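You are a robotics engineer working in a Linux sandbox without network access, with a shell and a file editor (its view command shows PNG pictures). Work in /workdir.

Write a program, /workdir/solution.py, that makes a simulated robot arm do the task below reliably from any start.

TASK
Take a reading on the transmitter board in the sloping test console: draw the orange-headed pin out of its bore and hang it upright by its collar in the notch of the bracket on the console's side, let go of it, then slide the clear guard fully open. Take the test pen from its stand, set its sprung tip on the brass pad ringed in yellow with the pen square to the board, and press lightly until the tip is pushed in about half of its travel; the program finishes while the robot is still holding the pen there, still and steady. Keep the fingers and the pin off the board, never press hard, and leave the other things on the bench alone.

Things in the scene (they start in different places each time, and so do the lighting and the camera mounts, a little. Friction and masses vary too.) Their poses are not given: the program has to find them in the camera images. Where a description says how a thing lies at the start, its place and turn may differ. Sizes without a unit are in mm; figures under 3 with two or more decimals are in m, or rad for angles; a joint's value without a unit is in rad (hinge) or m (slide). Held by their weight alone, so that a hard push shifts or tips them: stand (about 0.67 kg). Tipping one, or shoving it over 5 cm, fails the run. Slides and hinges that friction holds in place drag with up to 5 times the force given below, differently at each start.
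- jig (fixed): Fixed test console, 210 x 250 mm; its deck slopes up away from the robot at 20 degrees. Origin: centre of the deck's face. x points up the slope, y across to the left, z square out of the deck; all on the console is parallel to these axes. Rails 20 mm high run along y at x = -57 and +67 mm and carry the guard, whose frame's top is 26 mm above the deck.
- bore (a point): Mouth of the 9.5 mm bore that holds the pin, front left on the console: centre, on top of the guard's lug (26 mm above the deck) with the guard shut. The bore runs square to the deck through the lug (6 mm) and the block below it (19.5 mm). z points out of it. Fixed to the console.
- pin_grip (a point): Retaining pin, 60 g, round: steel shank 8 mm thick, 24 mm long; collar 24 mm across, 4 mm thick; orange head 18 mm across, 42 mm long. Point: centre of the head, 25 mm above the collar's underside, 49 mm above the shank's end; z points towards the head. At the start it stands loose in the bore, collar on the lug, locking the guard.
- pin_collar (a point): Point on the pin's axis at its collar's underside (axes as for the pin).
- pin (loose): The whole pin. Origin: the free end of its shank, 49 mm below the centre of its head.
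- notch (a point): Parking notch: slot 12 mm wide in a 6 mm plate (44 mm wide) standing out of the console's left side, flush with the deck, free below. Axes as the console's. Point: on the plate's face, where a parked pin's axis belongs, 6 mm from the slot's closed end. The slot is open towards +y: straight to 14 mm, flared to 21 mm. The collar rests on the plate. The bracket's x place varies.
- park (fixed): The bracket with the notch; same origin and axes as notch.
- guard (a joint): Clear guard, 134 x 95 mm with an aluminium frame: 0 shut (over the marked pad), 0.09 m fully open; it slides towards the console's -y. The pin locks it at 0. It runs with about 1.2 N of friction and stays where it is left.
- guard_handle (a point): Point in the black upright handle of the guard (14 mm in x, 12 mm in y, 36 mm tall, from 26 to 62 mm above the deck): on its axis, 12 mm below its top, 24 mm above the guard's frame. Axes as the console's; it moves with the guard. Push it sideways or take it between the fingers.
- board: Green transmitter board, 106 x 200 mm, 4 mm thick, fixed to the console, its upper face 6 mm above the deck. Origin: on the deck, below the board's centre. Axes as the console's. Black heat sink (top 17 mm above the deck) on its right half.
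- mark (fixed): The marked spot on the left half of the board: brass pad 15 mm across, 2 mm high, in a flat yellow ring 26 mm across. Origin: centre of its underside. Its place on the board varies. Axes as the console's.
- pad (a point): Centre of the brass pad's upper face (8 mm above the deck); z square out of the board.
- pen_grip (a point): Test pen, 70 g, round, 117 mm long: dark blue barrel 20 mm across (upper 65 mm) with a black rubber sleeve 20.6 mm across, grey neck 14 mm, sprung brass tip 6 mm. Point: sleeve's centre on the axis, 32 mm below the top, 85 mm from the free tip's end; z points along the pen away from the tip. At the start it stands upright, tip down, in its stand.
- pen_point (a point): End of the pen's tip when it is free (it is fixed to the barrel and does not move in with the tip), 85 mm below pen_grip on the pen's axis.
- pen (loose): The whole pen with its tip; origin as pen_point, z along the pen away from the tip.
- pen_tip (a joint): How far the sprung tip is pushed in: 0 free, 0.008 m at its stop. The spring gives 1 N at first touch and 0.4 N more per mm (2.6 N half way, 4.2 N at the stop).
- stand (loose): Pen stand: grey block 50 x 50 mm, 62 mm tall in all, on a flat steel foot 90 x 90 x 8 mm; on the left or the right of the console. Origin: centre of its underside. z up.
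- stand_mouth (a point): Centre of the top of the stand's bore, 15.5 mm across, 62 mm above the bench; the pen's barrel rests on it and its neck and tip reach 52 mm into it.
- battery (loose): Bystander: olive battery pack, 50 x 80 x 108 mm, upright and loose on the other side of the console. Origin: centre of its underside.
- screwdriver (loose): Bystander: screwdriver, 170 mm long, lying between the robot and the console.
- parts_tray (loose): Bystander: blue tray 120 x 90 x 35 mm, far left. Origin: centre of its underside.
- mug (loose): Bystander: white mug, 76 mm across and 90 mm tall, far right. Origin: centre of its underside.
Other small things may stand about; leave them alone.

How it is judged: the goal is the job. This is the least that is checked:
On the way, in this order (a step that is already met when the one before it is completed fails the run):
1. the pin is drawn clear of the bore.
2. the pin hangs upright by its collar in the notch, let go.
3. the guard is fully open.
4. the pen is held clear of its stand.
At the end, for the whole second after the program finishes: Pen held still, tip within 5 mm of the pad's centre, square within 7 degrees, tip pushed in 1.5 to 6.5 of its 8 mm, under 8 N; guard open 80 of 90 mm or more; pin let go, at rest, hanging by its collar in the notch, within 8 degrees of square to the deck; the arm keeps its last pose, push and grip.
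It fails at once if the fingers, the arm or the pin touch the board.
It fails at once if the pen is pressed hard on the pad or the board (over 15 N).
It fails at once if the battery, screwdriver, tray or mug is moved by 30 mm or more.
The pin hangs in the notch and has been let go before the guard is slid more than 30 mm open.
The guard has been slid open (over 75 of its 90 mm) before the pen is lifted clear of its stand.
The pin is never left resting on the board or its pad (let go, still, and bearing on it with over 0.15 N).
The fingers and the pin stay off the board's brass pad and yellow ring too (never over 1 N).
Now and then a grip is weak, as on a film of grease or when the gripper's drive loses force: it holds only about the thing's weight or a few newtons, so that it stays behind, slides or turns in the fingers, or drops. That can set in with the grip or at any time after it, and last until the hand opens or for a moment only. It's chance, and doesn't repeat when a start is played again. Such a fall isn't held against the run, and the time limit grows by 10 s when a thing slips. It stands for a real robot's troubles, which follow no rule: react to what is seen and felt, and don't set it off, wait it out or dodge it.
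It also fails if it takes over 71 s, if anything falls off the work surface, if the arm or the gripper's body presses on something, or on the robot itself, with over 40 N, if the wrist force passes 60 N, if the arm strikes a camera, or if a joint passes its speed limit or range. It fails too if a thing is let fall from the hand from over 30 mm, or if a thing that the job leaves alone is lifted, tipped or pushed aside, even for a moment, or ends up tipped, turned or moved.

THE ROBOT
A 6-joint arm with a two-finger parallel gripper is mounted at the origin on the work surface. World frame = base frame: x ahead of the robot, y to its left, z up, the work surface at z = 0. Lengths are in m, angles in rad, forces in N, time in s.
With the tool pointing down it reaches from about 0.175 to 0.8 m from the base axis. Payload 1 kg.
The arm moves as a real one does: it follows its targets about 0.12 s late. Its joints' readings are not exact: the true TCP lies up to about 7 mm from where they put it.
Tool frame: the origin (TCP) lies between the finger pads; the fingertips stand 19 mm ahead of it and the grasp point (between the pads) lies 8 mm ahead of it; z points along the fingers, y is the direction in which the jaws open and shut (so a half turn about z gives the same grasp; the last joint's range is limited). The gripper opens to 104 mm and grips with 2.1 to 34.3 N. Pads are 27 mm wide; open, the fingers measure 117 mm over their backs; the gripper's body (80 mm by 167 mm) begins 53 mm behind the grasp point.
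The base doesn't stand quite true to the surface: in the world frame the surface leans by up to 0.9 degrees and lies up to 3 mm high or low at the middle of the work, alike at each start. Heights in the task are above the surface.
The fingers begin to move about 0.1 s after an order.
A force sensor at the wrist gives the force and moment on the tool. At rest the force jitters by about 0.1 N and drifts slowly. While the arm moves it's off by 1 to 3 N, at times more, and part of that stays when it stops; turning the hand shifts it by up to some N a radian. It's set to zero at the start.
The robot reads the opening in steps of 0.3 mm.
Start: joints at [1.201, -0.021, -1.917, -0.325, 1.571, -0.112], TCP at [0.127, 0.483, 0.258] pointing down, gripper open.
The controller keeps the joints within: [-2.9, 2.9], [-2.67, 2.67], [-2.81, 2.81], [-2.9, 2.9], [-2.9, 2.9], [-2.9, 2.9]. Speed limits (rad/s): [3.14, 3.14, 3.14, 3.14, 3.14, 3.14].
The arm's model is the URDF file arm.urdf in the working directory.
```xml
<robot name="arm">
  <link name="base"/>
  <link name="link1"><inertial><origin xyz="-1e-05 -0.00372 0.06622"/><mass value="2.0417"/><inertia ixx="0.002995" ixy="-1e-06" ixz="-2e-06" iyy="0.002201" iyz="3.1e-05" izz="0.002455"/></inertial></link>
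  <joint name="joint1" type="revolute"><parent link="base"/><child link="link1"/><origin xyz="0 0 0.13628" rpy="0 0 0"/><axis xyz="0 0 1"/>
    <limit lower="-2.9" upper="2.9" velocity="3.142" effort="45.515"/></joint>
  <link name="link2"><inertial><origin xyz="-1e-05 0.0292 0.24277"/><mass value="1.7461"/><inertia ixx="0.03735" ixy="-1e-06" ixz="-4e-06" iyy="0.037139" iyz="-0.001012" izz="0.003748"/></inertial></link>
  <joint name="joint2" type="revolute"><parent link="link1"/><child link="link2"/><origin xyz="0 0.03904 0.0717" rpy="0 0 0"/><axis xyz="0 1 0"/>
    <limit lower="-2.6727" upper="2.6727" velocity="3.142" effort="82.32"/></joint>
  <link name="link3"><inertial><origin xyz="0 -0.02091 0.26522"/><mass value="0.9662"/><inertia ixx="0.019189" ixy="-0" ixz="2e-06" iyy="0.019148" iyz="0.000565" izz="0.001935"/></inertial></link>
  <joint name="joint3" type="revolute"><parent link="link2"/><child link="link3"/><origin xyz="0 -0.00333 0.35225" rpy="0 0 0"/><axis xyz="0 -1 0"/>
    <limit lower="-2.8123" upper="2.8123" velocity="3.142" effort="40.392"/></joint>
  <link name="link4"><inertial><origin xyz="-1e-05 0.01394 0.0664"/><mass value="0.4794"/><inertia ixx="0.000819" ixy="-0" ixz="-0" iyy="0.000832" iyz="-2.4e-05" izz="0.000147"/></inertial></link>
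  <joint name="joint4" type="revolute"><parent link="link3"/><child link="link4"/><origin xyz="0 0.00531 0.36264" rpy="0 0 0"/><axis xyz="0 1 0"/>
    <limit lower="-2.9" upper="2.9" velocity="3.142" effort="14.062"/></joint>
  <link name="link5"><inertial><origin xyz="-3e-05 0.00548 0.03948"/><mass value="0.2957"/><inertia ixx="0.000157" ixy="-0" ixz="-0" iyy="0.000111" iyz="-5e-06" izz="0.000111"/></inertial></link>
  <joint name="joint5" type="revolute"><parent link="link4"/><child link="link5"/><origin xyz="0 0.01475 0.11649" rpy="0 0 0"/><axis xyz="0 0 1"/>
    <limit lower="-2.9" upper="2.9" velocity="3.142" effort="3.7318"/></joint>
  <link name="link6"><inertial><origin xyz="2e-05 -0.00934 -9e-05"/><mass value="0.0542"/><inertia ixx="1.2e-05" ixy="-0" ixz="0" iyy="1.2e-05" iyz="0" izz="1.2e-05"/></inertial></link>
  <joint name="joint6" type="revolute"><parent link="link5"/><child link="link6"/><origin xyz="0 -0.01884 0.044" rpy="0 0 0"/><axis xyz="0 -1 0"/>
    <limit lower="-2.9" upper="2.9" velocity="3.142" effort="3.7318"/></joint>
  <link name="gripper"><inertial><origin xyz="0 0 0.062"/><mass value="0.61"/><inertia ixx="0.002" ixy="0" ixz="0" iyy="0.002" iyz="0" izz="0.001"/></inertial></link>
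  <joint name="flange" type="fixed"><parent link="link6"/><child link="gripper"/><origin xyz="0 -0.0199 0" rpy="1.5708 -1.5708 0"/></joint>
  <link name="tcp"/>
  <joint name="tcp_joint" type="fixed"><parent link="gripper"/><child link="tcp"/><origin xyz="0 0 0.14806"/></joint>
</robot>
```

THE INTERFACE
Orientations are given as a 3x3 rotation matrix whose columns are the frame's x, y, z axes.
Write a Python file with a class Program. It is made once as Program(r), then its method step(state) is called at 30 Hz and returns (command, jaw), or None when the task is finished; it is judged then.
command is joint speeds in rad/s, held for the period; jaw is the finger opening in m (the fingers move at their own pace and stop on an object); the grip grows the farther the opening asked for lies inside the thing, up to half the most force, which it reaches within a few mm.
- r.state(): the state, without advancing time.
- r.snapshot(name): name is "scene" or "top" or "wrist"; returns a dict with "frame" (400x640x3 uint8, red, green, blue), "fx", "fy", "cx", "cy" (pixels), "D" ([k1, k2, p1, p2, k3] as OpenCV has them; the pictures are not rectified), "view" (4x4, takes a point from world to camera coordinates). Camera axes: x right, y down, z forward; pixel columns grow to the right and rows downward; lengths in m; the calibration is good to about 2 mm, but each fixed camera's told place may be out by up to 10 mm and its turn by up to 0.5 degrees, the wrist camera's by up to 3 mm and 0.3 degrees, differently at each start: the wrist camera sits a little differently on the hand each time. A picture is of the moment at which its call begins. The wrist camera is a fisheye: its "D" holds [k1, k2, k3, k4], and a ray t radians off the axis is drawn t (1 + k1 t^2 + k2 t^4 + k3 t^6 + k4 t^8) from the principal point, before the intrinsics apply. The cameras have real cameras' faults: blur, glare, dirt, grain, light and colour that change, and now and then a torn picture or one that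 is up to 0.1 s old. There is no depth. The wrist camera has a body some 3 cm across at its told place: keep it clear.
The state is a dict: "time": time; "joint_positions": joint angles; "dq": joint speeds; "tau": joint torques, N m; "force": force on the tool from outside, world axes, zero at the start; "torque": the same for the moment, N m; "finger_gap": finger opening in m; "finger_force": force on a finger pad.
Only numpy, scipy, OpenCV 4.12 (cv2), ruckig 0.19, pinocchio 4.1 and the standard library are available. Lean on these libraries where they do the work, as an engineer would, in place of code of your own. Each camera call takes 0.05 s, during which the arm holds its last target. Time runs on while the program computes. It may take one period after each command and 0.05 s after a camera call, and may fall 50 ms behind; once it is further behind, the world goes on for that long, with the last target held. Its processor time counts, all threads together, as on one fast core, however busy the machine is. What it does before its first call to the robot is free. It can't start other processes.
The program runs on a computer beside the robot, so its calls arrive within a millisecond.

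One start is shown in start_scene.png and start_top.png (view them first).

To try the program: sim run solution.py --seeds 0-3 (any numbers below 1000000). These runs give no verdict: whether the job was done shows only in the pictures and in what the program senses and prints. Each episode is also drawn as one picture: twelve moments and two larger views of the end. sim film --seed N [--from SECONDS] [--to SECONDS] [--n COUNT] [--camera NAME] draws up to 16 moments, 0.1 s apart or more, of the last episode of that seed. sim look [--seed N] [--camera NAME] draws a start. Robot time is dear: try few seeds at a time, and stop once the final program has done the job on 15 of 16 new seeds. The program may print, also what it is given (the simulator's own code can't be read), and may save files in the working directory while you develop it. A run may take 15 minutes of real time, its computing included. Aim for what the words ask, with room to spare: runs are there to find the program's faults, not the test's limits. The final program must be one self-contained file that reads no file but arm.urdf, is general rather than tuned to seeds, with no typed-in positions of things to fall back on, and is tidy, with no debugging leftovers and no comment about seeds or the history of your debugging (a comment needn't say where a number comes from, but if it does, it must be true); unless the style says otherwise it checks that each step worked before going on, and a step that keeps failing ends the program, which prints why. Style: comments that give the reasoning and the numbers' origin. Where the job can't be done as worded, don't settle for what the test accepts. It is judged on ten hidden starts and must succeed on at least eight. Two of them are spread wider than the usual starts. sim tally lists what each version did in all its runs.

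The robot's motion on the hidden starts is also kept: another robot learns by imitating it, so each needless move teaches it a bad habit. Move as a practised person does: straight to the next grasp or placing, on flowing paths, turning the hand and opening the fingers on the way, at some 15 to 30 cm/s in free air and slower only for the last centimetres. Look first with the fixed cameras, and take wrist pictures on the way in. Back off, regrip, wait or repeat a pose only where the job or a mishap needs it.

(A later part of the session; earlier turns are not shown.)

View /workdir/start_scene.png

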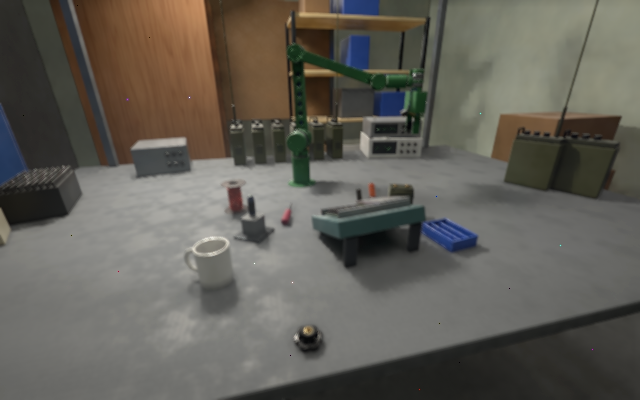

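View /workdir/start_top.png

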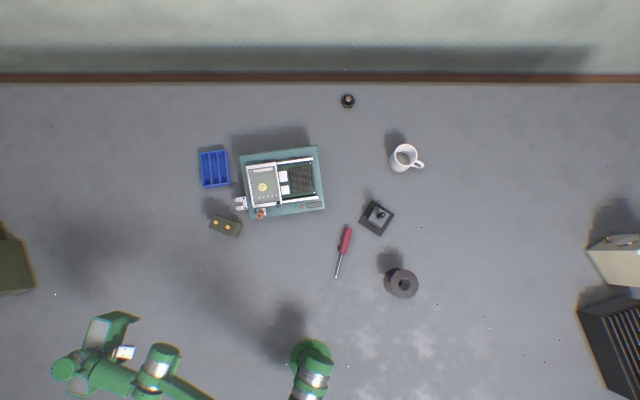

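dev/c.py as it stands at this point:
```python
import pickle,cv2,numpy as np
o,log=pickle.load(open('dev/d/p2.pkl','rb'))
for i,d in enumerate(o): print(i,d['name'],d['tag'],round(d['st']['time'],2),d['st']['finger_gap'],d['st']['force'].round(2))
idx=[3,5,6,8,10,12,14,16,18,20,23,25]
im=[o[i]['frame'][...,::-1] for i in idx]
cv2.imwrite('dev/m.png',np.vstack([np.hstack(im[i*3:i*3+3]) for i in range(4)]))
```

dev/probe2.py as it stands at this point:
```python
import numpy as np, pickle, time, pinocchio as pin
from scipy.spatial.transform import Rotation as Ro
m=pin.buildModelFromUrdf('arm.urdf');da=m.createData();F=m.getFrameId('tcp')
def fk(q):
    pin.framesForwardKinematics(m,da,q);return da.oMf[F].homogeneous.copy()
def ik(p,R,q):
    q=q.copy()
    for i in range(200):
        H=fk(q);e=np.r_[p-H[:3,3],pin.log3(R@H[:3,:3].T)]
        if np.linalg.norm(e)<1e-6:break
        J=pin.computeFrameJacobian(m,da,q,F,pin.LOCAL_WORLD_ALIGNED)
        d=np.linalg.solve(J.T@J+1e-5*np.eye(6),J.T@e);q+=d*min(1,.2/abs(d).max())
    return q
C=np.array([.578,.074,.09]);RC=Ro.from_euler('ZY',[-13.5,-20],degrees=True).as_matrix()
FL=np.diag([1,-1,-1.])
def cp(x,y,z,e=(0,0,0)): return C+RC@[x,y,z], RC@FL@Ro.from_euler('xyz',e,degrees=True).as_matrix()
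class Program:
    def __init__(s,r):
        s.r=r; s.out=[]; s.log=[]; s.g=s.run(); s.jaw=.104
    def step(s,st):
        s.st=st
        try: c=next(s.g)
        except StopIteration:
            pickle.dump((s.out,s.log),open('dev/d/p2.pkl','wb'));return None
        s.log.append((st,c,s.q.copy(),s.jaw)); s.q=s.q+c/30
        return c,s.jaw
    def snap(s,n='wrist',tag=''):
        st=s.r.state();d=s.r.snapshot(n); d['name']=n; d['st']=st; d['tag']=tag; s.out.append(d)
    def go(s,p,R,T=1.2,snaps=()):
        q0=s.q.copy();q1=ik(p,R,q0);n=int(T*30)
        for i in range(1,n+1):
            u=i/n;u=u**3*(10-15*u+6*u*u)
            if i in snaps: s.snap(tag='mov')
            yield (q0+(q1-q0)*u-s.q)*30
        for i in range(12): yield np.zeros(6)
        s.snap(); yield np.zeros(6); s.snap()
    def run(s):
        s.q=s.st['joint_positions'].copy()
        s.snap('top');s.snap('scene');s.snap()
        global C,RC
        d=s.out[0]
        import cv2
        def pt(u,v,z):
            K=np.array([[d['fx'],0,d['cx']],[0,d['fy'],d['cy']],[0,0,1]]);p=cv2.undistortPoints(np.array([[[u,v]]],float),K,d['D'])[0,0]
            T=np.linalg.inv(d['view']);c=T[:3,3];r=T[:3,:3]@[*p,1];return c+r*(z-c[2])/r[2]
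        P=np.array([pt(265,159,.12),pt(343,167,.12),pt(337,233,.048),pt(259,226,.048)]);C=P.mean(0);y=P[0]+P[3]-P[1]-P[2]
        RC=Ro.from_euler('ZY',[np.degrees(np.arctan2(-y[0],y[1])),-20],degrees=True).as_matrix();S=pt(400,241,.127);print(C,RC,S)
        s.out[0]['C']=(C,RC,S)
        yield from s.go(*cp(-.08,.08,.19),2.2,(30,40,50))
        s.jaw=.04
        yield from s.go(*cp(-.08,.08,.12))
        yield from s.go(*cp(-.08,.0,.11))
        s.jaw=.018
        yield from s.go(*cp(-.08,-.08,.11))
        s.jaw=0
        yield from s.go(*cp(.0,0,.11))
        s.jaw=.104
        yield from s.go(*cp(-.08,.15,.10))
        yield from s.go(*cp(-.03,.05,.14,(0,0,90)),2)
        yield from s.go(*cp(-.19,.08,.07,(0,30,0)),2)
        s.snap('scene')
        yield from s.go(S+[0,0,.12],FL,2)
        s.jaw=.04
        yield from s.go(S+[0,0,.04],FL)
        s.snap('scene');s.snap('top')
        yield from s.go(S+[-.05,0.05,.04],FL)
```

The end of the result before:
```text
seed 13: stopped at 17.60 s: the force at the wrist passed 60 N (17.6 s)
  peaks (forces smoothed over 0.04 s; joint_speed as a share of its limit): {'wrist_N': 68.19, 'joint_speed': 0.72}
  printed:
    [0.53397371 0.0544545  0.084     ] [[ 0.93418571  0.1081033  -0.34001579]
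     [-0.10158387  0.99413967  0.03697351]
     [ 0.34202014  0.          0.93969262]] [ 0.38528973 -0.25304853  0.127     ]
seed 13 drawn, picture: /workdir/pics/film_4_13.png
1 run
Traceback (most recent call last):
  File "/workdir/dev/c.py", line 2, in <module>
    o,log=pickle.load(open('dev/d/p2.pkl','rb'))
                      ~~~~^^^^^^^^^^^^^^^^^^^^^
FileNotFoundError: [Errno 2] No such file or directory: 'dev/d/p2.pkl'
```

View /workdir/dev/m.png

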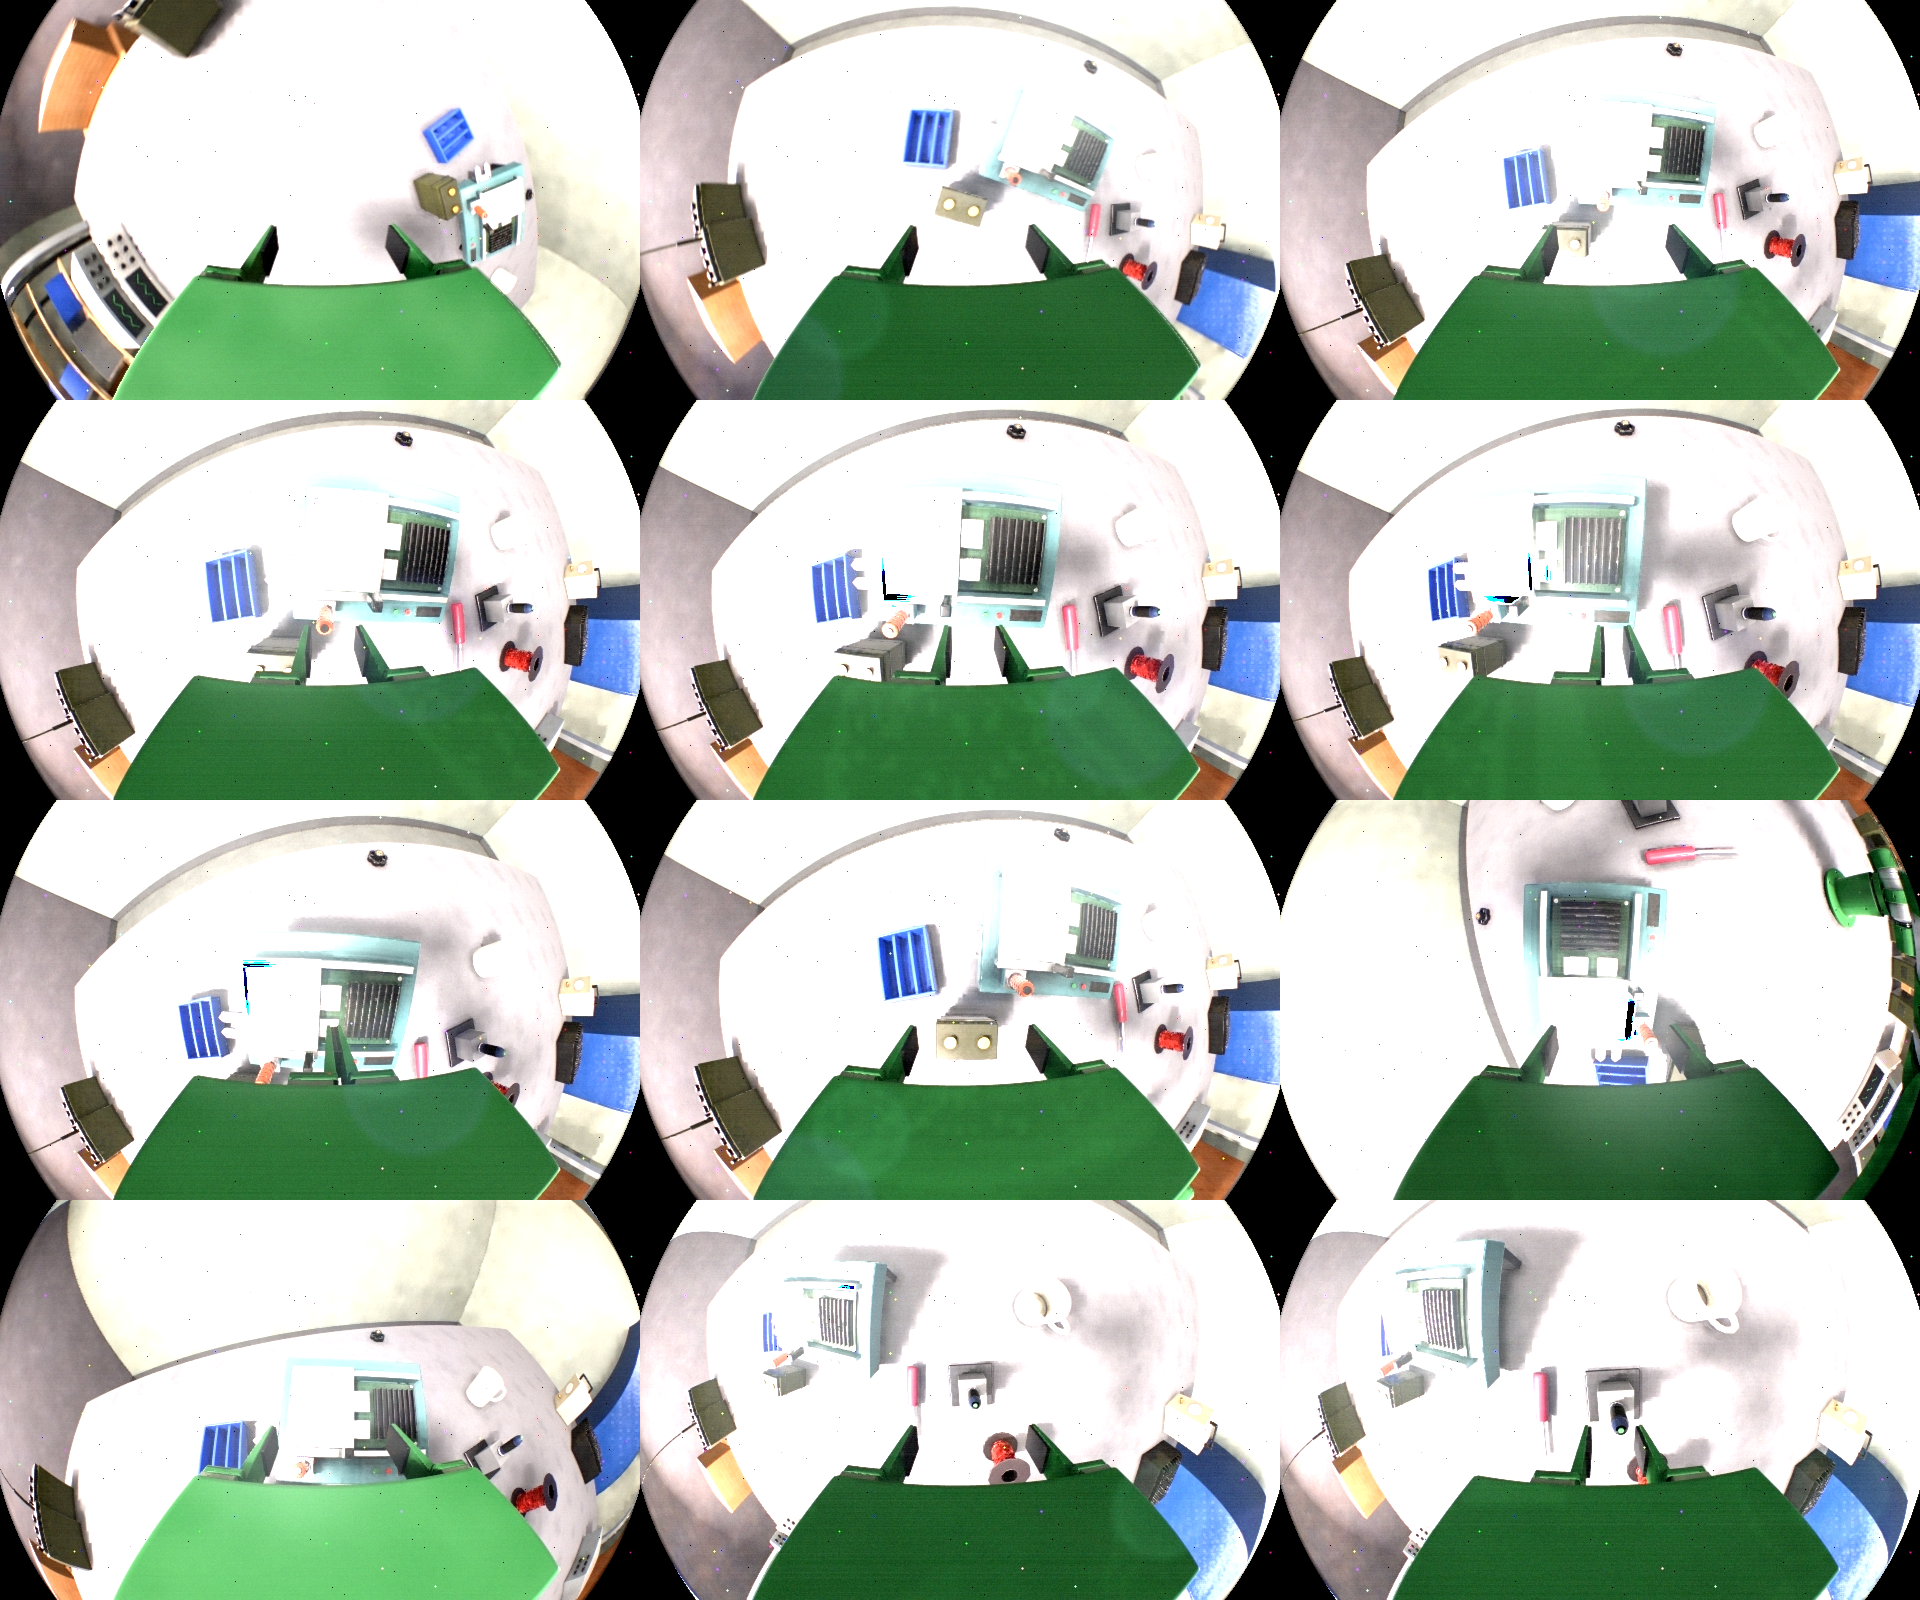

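```bash
cd /workdir; python - <<'E'
s=open('dev/probe2.py').read()
s=s.replace("cp(-.19,.08,.07,(0,30,0))","cp(-.10,.05,.15,(0,25,0))").replace("s.snap(); yield np.zeros(6); s.snap()","s.snap(); yield np.zeros(6); s.snap(); pickle.dump((s.out,s.log),open('dev/d/p2.pkl','wb'))")
open('dev/probe2.py','w').write(s)
E
sim run dev/probe2.py --seeds 13;  python dev/c.py >/dev/null
```

View /workdir/dev/m.png

```text
seed 13: ran (24.22 s)
  peaks (forces smoothed over 0.04 s; joint_speed as a share of its limit): {'wrist_N': 2.29, 'joint_speed': 0.48}
  printed:
    [0.53397371 0.0544545  0.084     ] [[ 0.93418571  0.1081033  -0.34001579]
     [-0.10158387  0.99413967  0.03697351]
     [ 0.34202014  0.          0.93969262]] [ 0.38528973 -0.25304853  0.127     ]
seed 13 drawn, picture: /workdir/pics/film_5_13.png
1 run
```

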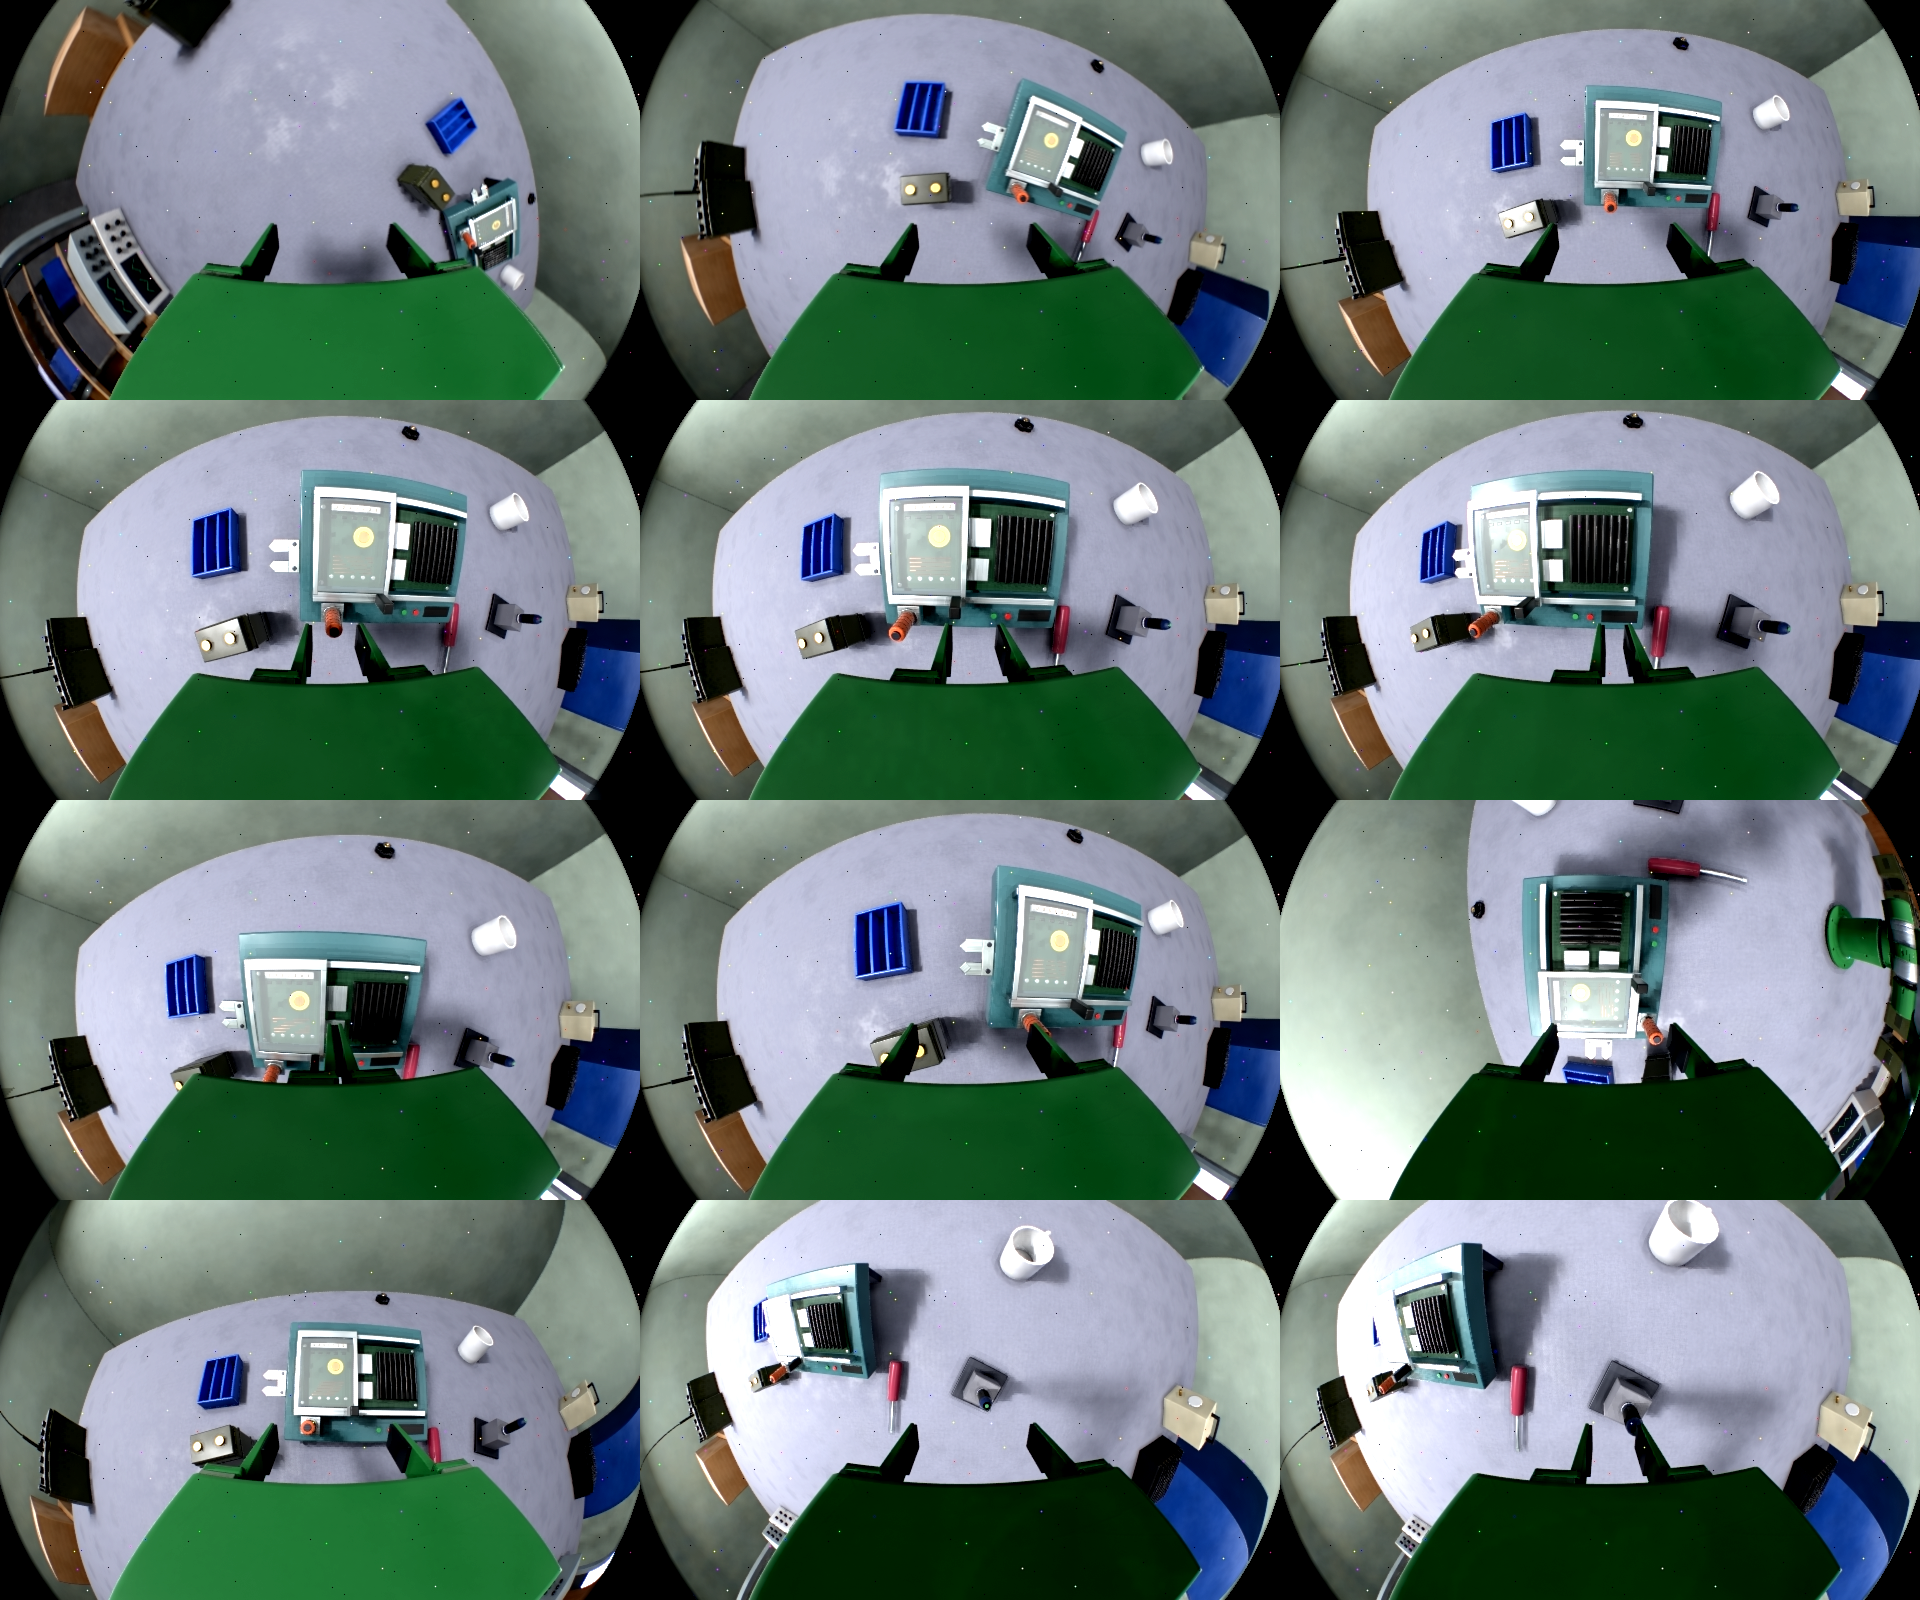

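```bash
cd /workdir; cat > dev/lib0.py <<'E'
import pickle,cv2,numpy as np
from scipy.spatial.transform import Rotation as Ro
from scipy.optimize import least_squares
np.set_printoptions(precision=4,suppress=True,linewidth=150)
def proj(d,Pc):
    x,y,z=np.moveaxis(Pc,-1,0);D=d['D']
    if len(D)==4:
        r=np.hypot(x,y)+1e-12;t=np.arctan2(r,z);t2=t*t;s=t*(1+t2*(D[0]+t2*(D[1]+t2*(D[2]+t2*D[3]))))/r;a,b=x*s,y*s
    else:
        x=x/z;y=y/z;r=x*x+y*y;k=1+r*(D[0]+r*(D[1]+r*D[4]));a=x*k+2*D[2]*x*y+D[3]*(r+2*x*x);b=y*k+D[2]*(r+2*y*y)+2*D[3]*x*y
    return np.stack([d['fx']*a+d['cx'],d['fy']*b+d['cy']],-1)
def tf(T,P): return P@T[:3,:3].T+T[:3,3]
def H(v):
    T=np.eye(4);T[:3,:3]=Ro.from_rotvec(v[3:]).as_matrix();T[:3,3]=v[:3];return T
def samp(im,uv): return cv2.remap(im,uv[...,0].astype('f4'),uv[...,1].astype('f4'),cv2.INTER_CUBIC)
def fitdeck(d,T):
    im=cv2.medianBlur(d['frame'],3).astype('f4');P=[];Tn=[]
    for a,b in [((105,125),(105,-125)),((105,-125),(-105,-125)),((-105,-125),(-105,125)),((-105,125),(105,125))]:
        a=np.r_[a,0]/1e3;b=np.r_[b,0]/1e3
        for u in np.linspace(.03,.97,40):P.append(a+(b-a)*u);Tn.append((b-a)/np.linalg.norm(b-a))
    P=np.array(P);Tn=np.array(Tn)
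    teal=(im[...,1]-im[...,0])/(im.sum(2)+30)
    for R in [14,8,4,2,2]:
        V=d['view']@T;uv=proj(d,tf(V,P));t=proj(d,tf(V,P+Tn*1e-3))-uv;t/=np.linalg.norm(t,axis=1)[:,None];n=t[:,::-1]*[1,-1]
        s=np.arange(-R-.5,R+.6,.25);pr=samp(teal if R>4 else im[...,0],uv[:,None]+n[:,None]*s[:,None]);g=pr[:,4:]-pr[:,:-4]
        g=-g if R>4 else g
        o=s[2:-2][g.argmax(1)]
        r=least_squares(lambda v:np.r_[((proj(d,tf(V@H(v),P))-uv)*n).sum(1)-o,v[3:]*40],np.zeros(6),loss='cauchy',f_scale=max(.4,R/6),x_scale=.001);T=T@H(r.x)
    return T,np.median(abs(r.fun))
def rect(d,T,z,x0=-.12,x1=.12,y0=-.14,y1=.18,s=5000):
    X,Y=np.meshgrid(np.arange(x1,x0,-1/s),np.arange(y1,y0,-1/s),indexing='ij')
    im=samp(d['frame'],proj(d,tf(d['view']@T,np.stack([X,Y,X*0+z],-1))))[...,::-1].copy()
    im=(255*(im/255.)**.7).astype('u1')
    for x in np.arange(-200,200,10):
        v=int(round((x1-x/1e3)*s));u=int(round((y1-x/1e3)*s))
        cv2.putText(im,str(x),(0,v+4),0,.4,(0,0,255));cv2.putText(im,str(x),(u-10,10),0,.4,(0,0,255))
        for y in np.arange(-200,200,10): cv2.circle(im,(int(round((y1-y/1e3)*s)),v),1,(0,0,255),-1)
    return im
E
cat > dev/d.py <<'E'
from lib0 import *
o,log=pickle.load(open('dev/d/p2.pkl','rb'));C,RC,S=o[0]['C'];T0=np.eye(4);T0[:3,:3]=RC;T0[:3,3]=C
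Ts={}
for i in [6,8,10,12,14,16,18,20]:
    T,e=fitdeck(o[i],T0);Ts[i]=T;print(i,T[:3,3],Ro.from_matrix(T[:3,:3]).as_euler('ZYX',degrees=True),e,np.linalg.inv(o[i]['view']@T)[:3,3])
pickle.dump(Ts,open('dev/d/Ts.pkl','wb'))
cv2.imwrite('dev/m.png',rect(o[8],Ts[8],.026));cv2.imwrite('dev/m1.png',rect(o[12],Ts[12],.0));cv2.imwrite('dev/m2.png',rect(o[16],Ts[16],.0))
q=np.array([l[0]['joint_positions'] for l in log]);qc=np.array([l[2] for l in log]);t=np.array([l[0]['time'] for l in log])
for i in list(range(24,110,3))+list(range(110,len(q),45)):print(round(t[i],2),((qc[i]-q[i])*1e3).round(1),log[i][1].round(2),log[i][0]['force'].round(1))
E
python dev/d.py
```

View /workdir/dev/m.png

View /workdir/dev/m1.png

View /workdir/dev/m2.png

```text
6 [0.5233 0.0499 0.0929] [ -7.9181 -20.4698  -0.2874] 0.2509071206595249 [0.0077 0.0927 0.309 ]
8 [0.5229 0.05   0.0923] [ -7.75   -20.8025  -0.1832] 0.2078260802807478 [0.0094 0.0945 0.2392]
10 [0.5198 0.0482 0.0945] [ -7.2295 -21.4725   0.432 ] 0.4180571185030565 [0.016  0.02   0.2246]
12 [0.5238 0.0475 0.0917] [ -7.6353 -18.9755  -0.6422] 0.29806694530296113 [ 0.0052 -0.0646  0.2279]
14 [0.5217 0.0445 0.0922] [ -7.7132 -24.7538   2.625 ] 0.46501256397025564 [0.1076 0.0314 0.2186]
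16 [0.5238 0.0505 0.0911] [ -8.086  -20.7269  -0.6797] 0.24303816516946877 [0.0065 0.1604 0.2229]
18 [0.5219 0.0524 0.0918] [ -7.7275 -20.092    0.1996] 0.27560625163316343 [-0.0097 -0.0288  0.2572]
20 [0.5139 0.049  0.0983] [ -6.1853 -20.3512   2.0557] 0.37853390764501316 [-0.0657  0.0789  0.2795]
0.95 [-68.4 -17.3 -34.1 -34.9 -11.8  35.1] [-0.68 -0.18 -0.35 -0.41 -0.1   0.36] [-0.5 -0.4  0.1]
1.05 [-76.5 -19.4 -38.3 -39.9 -12.9  39.4] [-0.74 -0.2  -0.38 -0.44 -0.1   0.39] [0.1 0.2 0.7]
1.2 [-50.  -13.9 -27.5 -28.    0.   23.7] [-0.77 -0.21 -0.39 -0.46 -0.11  0.4 ] [ 4.9 -3.5  0.1]
1.3 [-78.9 -19.9 -39.6 -41.2 -13.3  38.8] [-0.78 -0.21 -0.4  -0.47 -0.11  0.41] [-0.2  1.3 -0.8]
1.4 [-85.1 -21.6 -42.8 -45.2 -14.1  43. ] [-0.76 -0.2  -0.39 -0.46 -0.11  0.4 ] [-0.3  2.5 -0.8]
1.5 [-82.  -21.4 -42.4 -44.8 -14.   43.5] [-0.72 -0.19 -0.37 -0.43 -0.1   0.38] [1.5 0.8 0.3]
1.65 [-65.2 -16.9 -33.9 -34.9 -11.8  30.7] [-0.66 -0.18 -0.33 -0.4  -0.09  0.34] [-0.   0.7 -0.1]
1.75 [-69.1 -17.5 -35.2 -36.4 -12.1  35.8] [-0.57 -0.15 -0.29 -0.34 -0.08  0.3 ] [1.  0.8 1.2]
1.85 [-58.5 -15.6 -31.6 -32.4  -6.5  27.7] [-0.48 -0.13 -0.24 -0.29 -0.07  0.25] [-0.3 -0.6  0.4]
2.0 [-34.8  -9.4 -19.5 -18.5  -8.7  15.8] [-0.37 -0.1  -0.19 -0.22 -0.05  0.19] [ 0.8  0.5 -0.9]
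2.1 [-37.   -8.9 -19.  -17.5  -7.7  16.1] [-0.26 -0.07 -0.13 -0.16 -0.04  0.14] [0.6 0.5 0.5]
2.2 [-25.8  -6.5 -14.3 -12.1  -6.3  10.6] [-0.16 -0.04 -0.08 -0.09 -0.02  0.08] [-0.3  0.9  0.1]
2.3 [-15.3  -3.9  -8.9  -5.6  -4.8   6.2] [-0.07 -0.02 -0.04 -0.04 -0.01  0.04] [ 0.3  0.3 -0.1]
2.4 [-7.6 -1.8 -4.3 -0.1 -3.5  2.5] [-0.02 -0.   -0.01 -0.01 -0.    0.01] [-0.1  0.4 -0. ]
2.5 [-3.1 -0.4 -1.4  3.4 -2.6  0.1] [0. 0. 0. 0. 0. 0.] [0.7 0.9 0.2]
2.6 [-2.   0.  -0.4  4.7 -2.2 -0.6] [0. 0. 0. 0. 0. 0.] [0.4 0.8 0.1]
2.7 [-2.   0.1 -0.2  5.  -2.  -0.6] [0. 0. 0. 0. 0. 0.] [0.6 0.7 0.2]
2.8 [-2.   0.1 -0.1  5.1 -1.9 -0.6] [0. 0. 0. 0. 0. 0.] [0.6 0.9 0.2]
2.9 [-2.   0.1 -0.1  5.1 -1.8 -0.6] [0. 0. 0. 0. 0. 0.] [0.6 0.9 0.2]
3.1 [-2.1  0.4 -0.1  4.7 -1.7 -0.7] [-0.    0.03 -0.   -0.03  0.   -0.  ] [0.6 0.9 0.2]
3.2 [-2.5  5.3 -0.7  0.2 -1.6 -0.9] [-0.01  0.1  -0.01 -0.12  0.   -0.01] [0.6 0.8 0.1]
3.3 [-3.7 14.3 -2.1 -8.8 -1.2 -1.5] [-0.02  0.2  -0.03 -0.23  0.01 -0.02] [0.2 0.5 0.2]
3.4 [ -4.9  23.7  -3.4 -20.1  -0.5  -2.3] [-0.03  0.29 -0.04 -0.33  0.01 -0.03] [ 0.5  0.8 -0.3]
3.5 [ -5.8  32.2  -4.6 -30.6  -0.3  -3.1] [-0.03  0.36 -0.05 -0.41  0.01 -0.03] [-0.3  1.4  0. ]
3.6 [ -6.3  38.3  -5.5 -38.2  -0.1  -3.6] [-0.04  0.38 -0.05 -0.44  0.01 -0.03] [ 0.6  1.2 -0.1]
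3.7 [ -6.3  40.7  -5.8 -41.3  -0.   -3.9] [-0.03  0.37 -0.05 -0.43  0.01 -0.03] [-0.3  0.6 -1.1]
3.8 [ -5.7  38.8  -5.4 -39.4  -0.1  -3.7] [-0.03  0.32 -0.04 -0.36  0.01 -0.03] [0.3 0.5 0.2]
3.9 [ -5.1  32.8  -4.5 -32.9  -0.2  -3.2] [-0.02  0.23 -0.03 -0.27  0.01 -0.02] [ 0.6  0.5 -0.1]
4.0 [ -4.2  23.9  -3.1 -22.8  -0.5  -2.4] [-0.01  0.13 -0.02 -0.16  0.   -0.01] [ 0.7  0.1 -0.1]
4.07 [ -3.6  17.1  -2.2 -15.   -0.8  -1.8] [-0.01  0.07 -0.01 -0.08  0.   -0.01] [ 0.2  0.4 -0.5]
5.67 [-23.6  -5.5 -10.9  -2.8   6.5 -21.8] [-0.17 -0.04 -0.07 -0.05  0.06 -0.16] [ 0.4  0.5 -0.5]
7.27 [-37.   -7.6  -7.    6.   10.6 -33.6] [-0.29 -0.06 -0.06  0.    0.1  -0.27] [-0.   0.7  0.1]
8.87 [ 30.7  28.9  45.9  22.5 -13.   30.4] [ 0.31  0.27  0.43  0.17 -0.1   0.29] [-0.2  0.3  0.1]
10.47 [ 50.8  11.2  -7.2  -5.5 -16.8  53.9] [ 0.57  0.12 -0.05 -0.11 -0.19  0.55] [0.5 0.1 0.6]
12.07 [-8.3 -6.9 -0.1  9.6  0.5 37.3] [-0.09 -0.07 -0.    0.05  0.03  0.48] [ 0.5  0.5 -0.3]
13.57 [-5.8 -4.2 -0.2  8.   0.1 23.1] [-0.01 -0.01 -0.    0.01  0.    0.06] [ 1.  -0.1 -0.1]
15.17 [  11.3   20.8  -33.2  -86.6  -19.8 -148.3] [ 0.12  0.18 -0.32 -0.88 -0.17 -1.43] [0.7 0.6 0.6]
16.72 [-2.1  0.1 -0.1  5.1 -1.8 -0.1] [-0. -0.  0.  0.  0. -0.] [ 0.3  0.8 -0.2]
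18.32 [-67.5 -20.6  43.2 116.6  18.4 -68.9] [-0.5  -0.14  0.31  0.82  0.14 -0.5 ] [ 0.5  1.1 -1. ]
19.92 [ -2.1  19.4 -21.9 -34.5  -1.8  -0.1] [-0.    0.19 -0.21 -0.4   0.   -0.  ] [0.1 0.7 0.3]
21.62 [  0.7 -26.2 -21.8   8.9  -1.6   1.8] [ 0.02 -0.3  -0.26  0.04 -0.    0.02] [ 0.8  0.4 -0.4]
```

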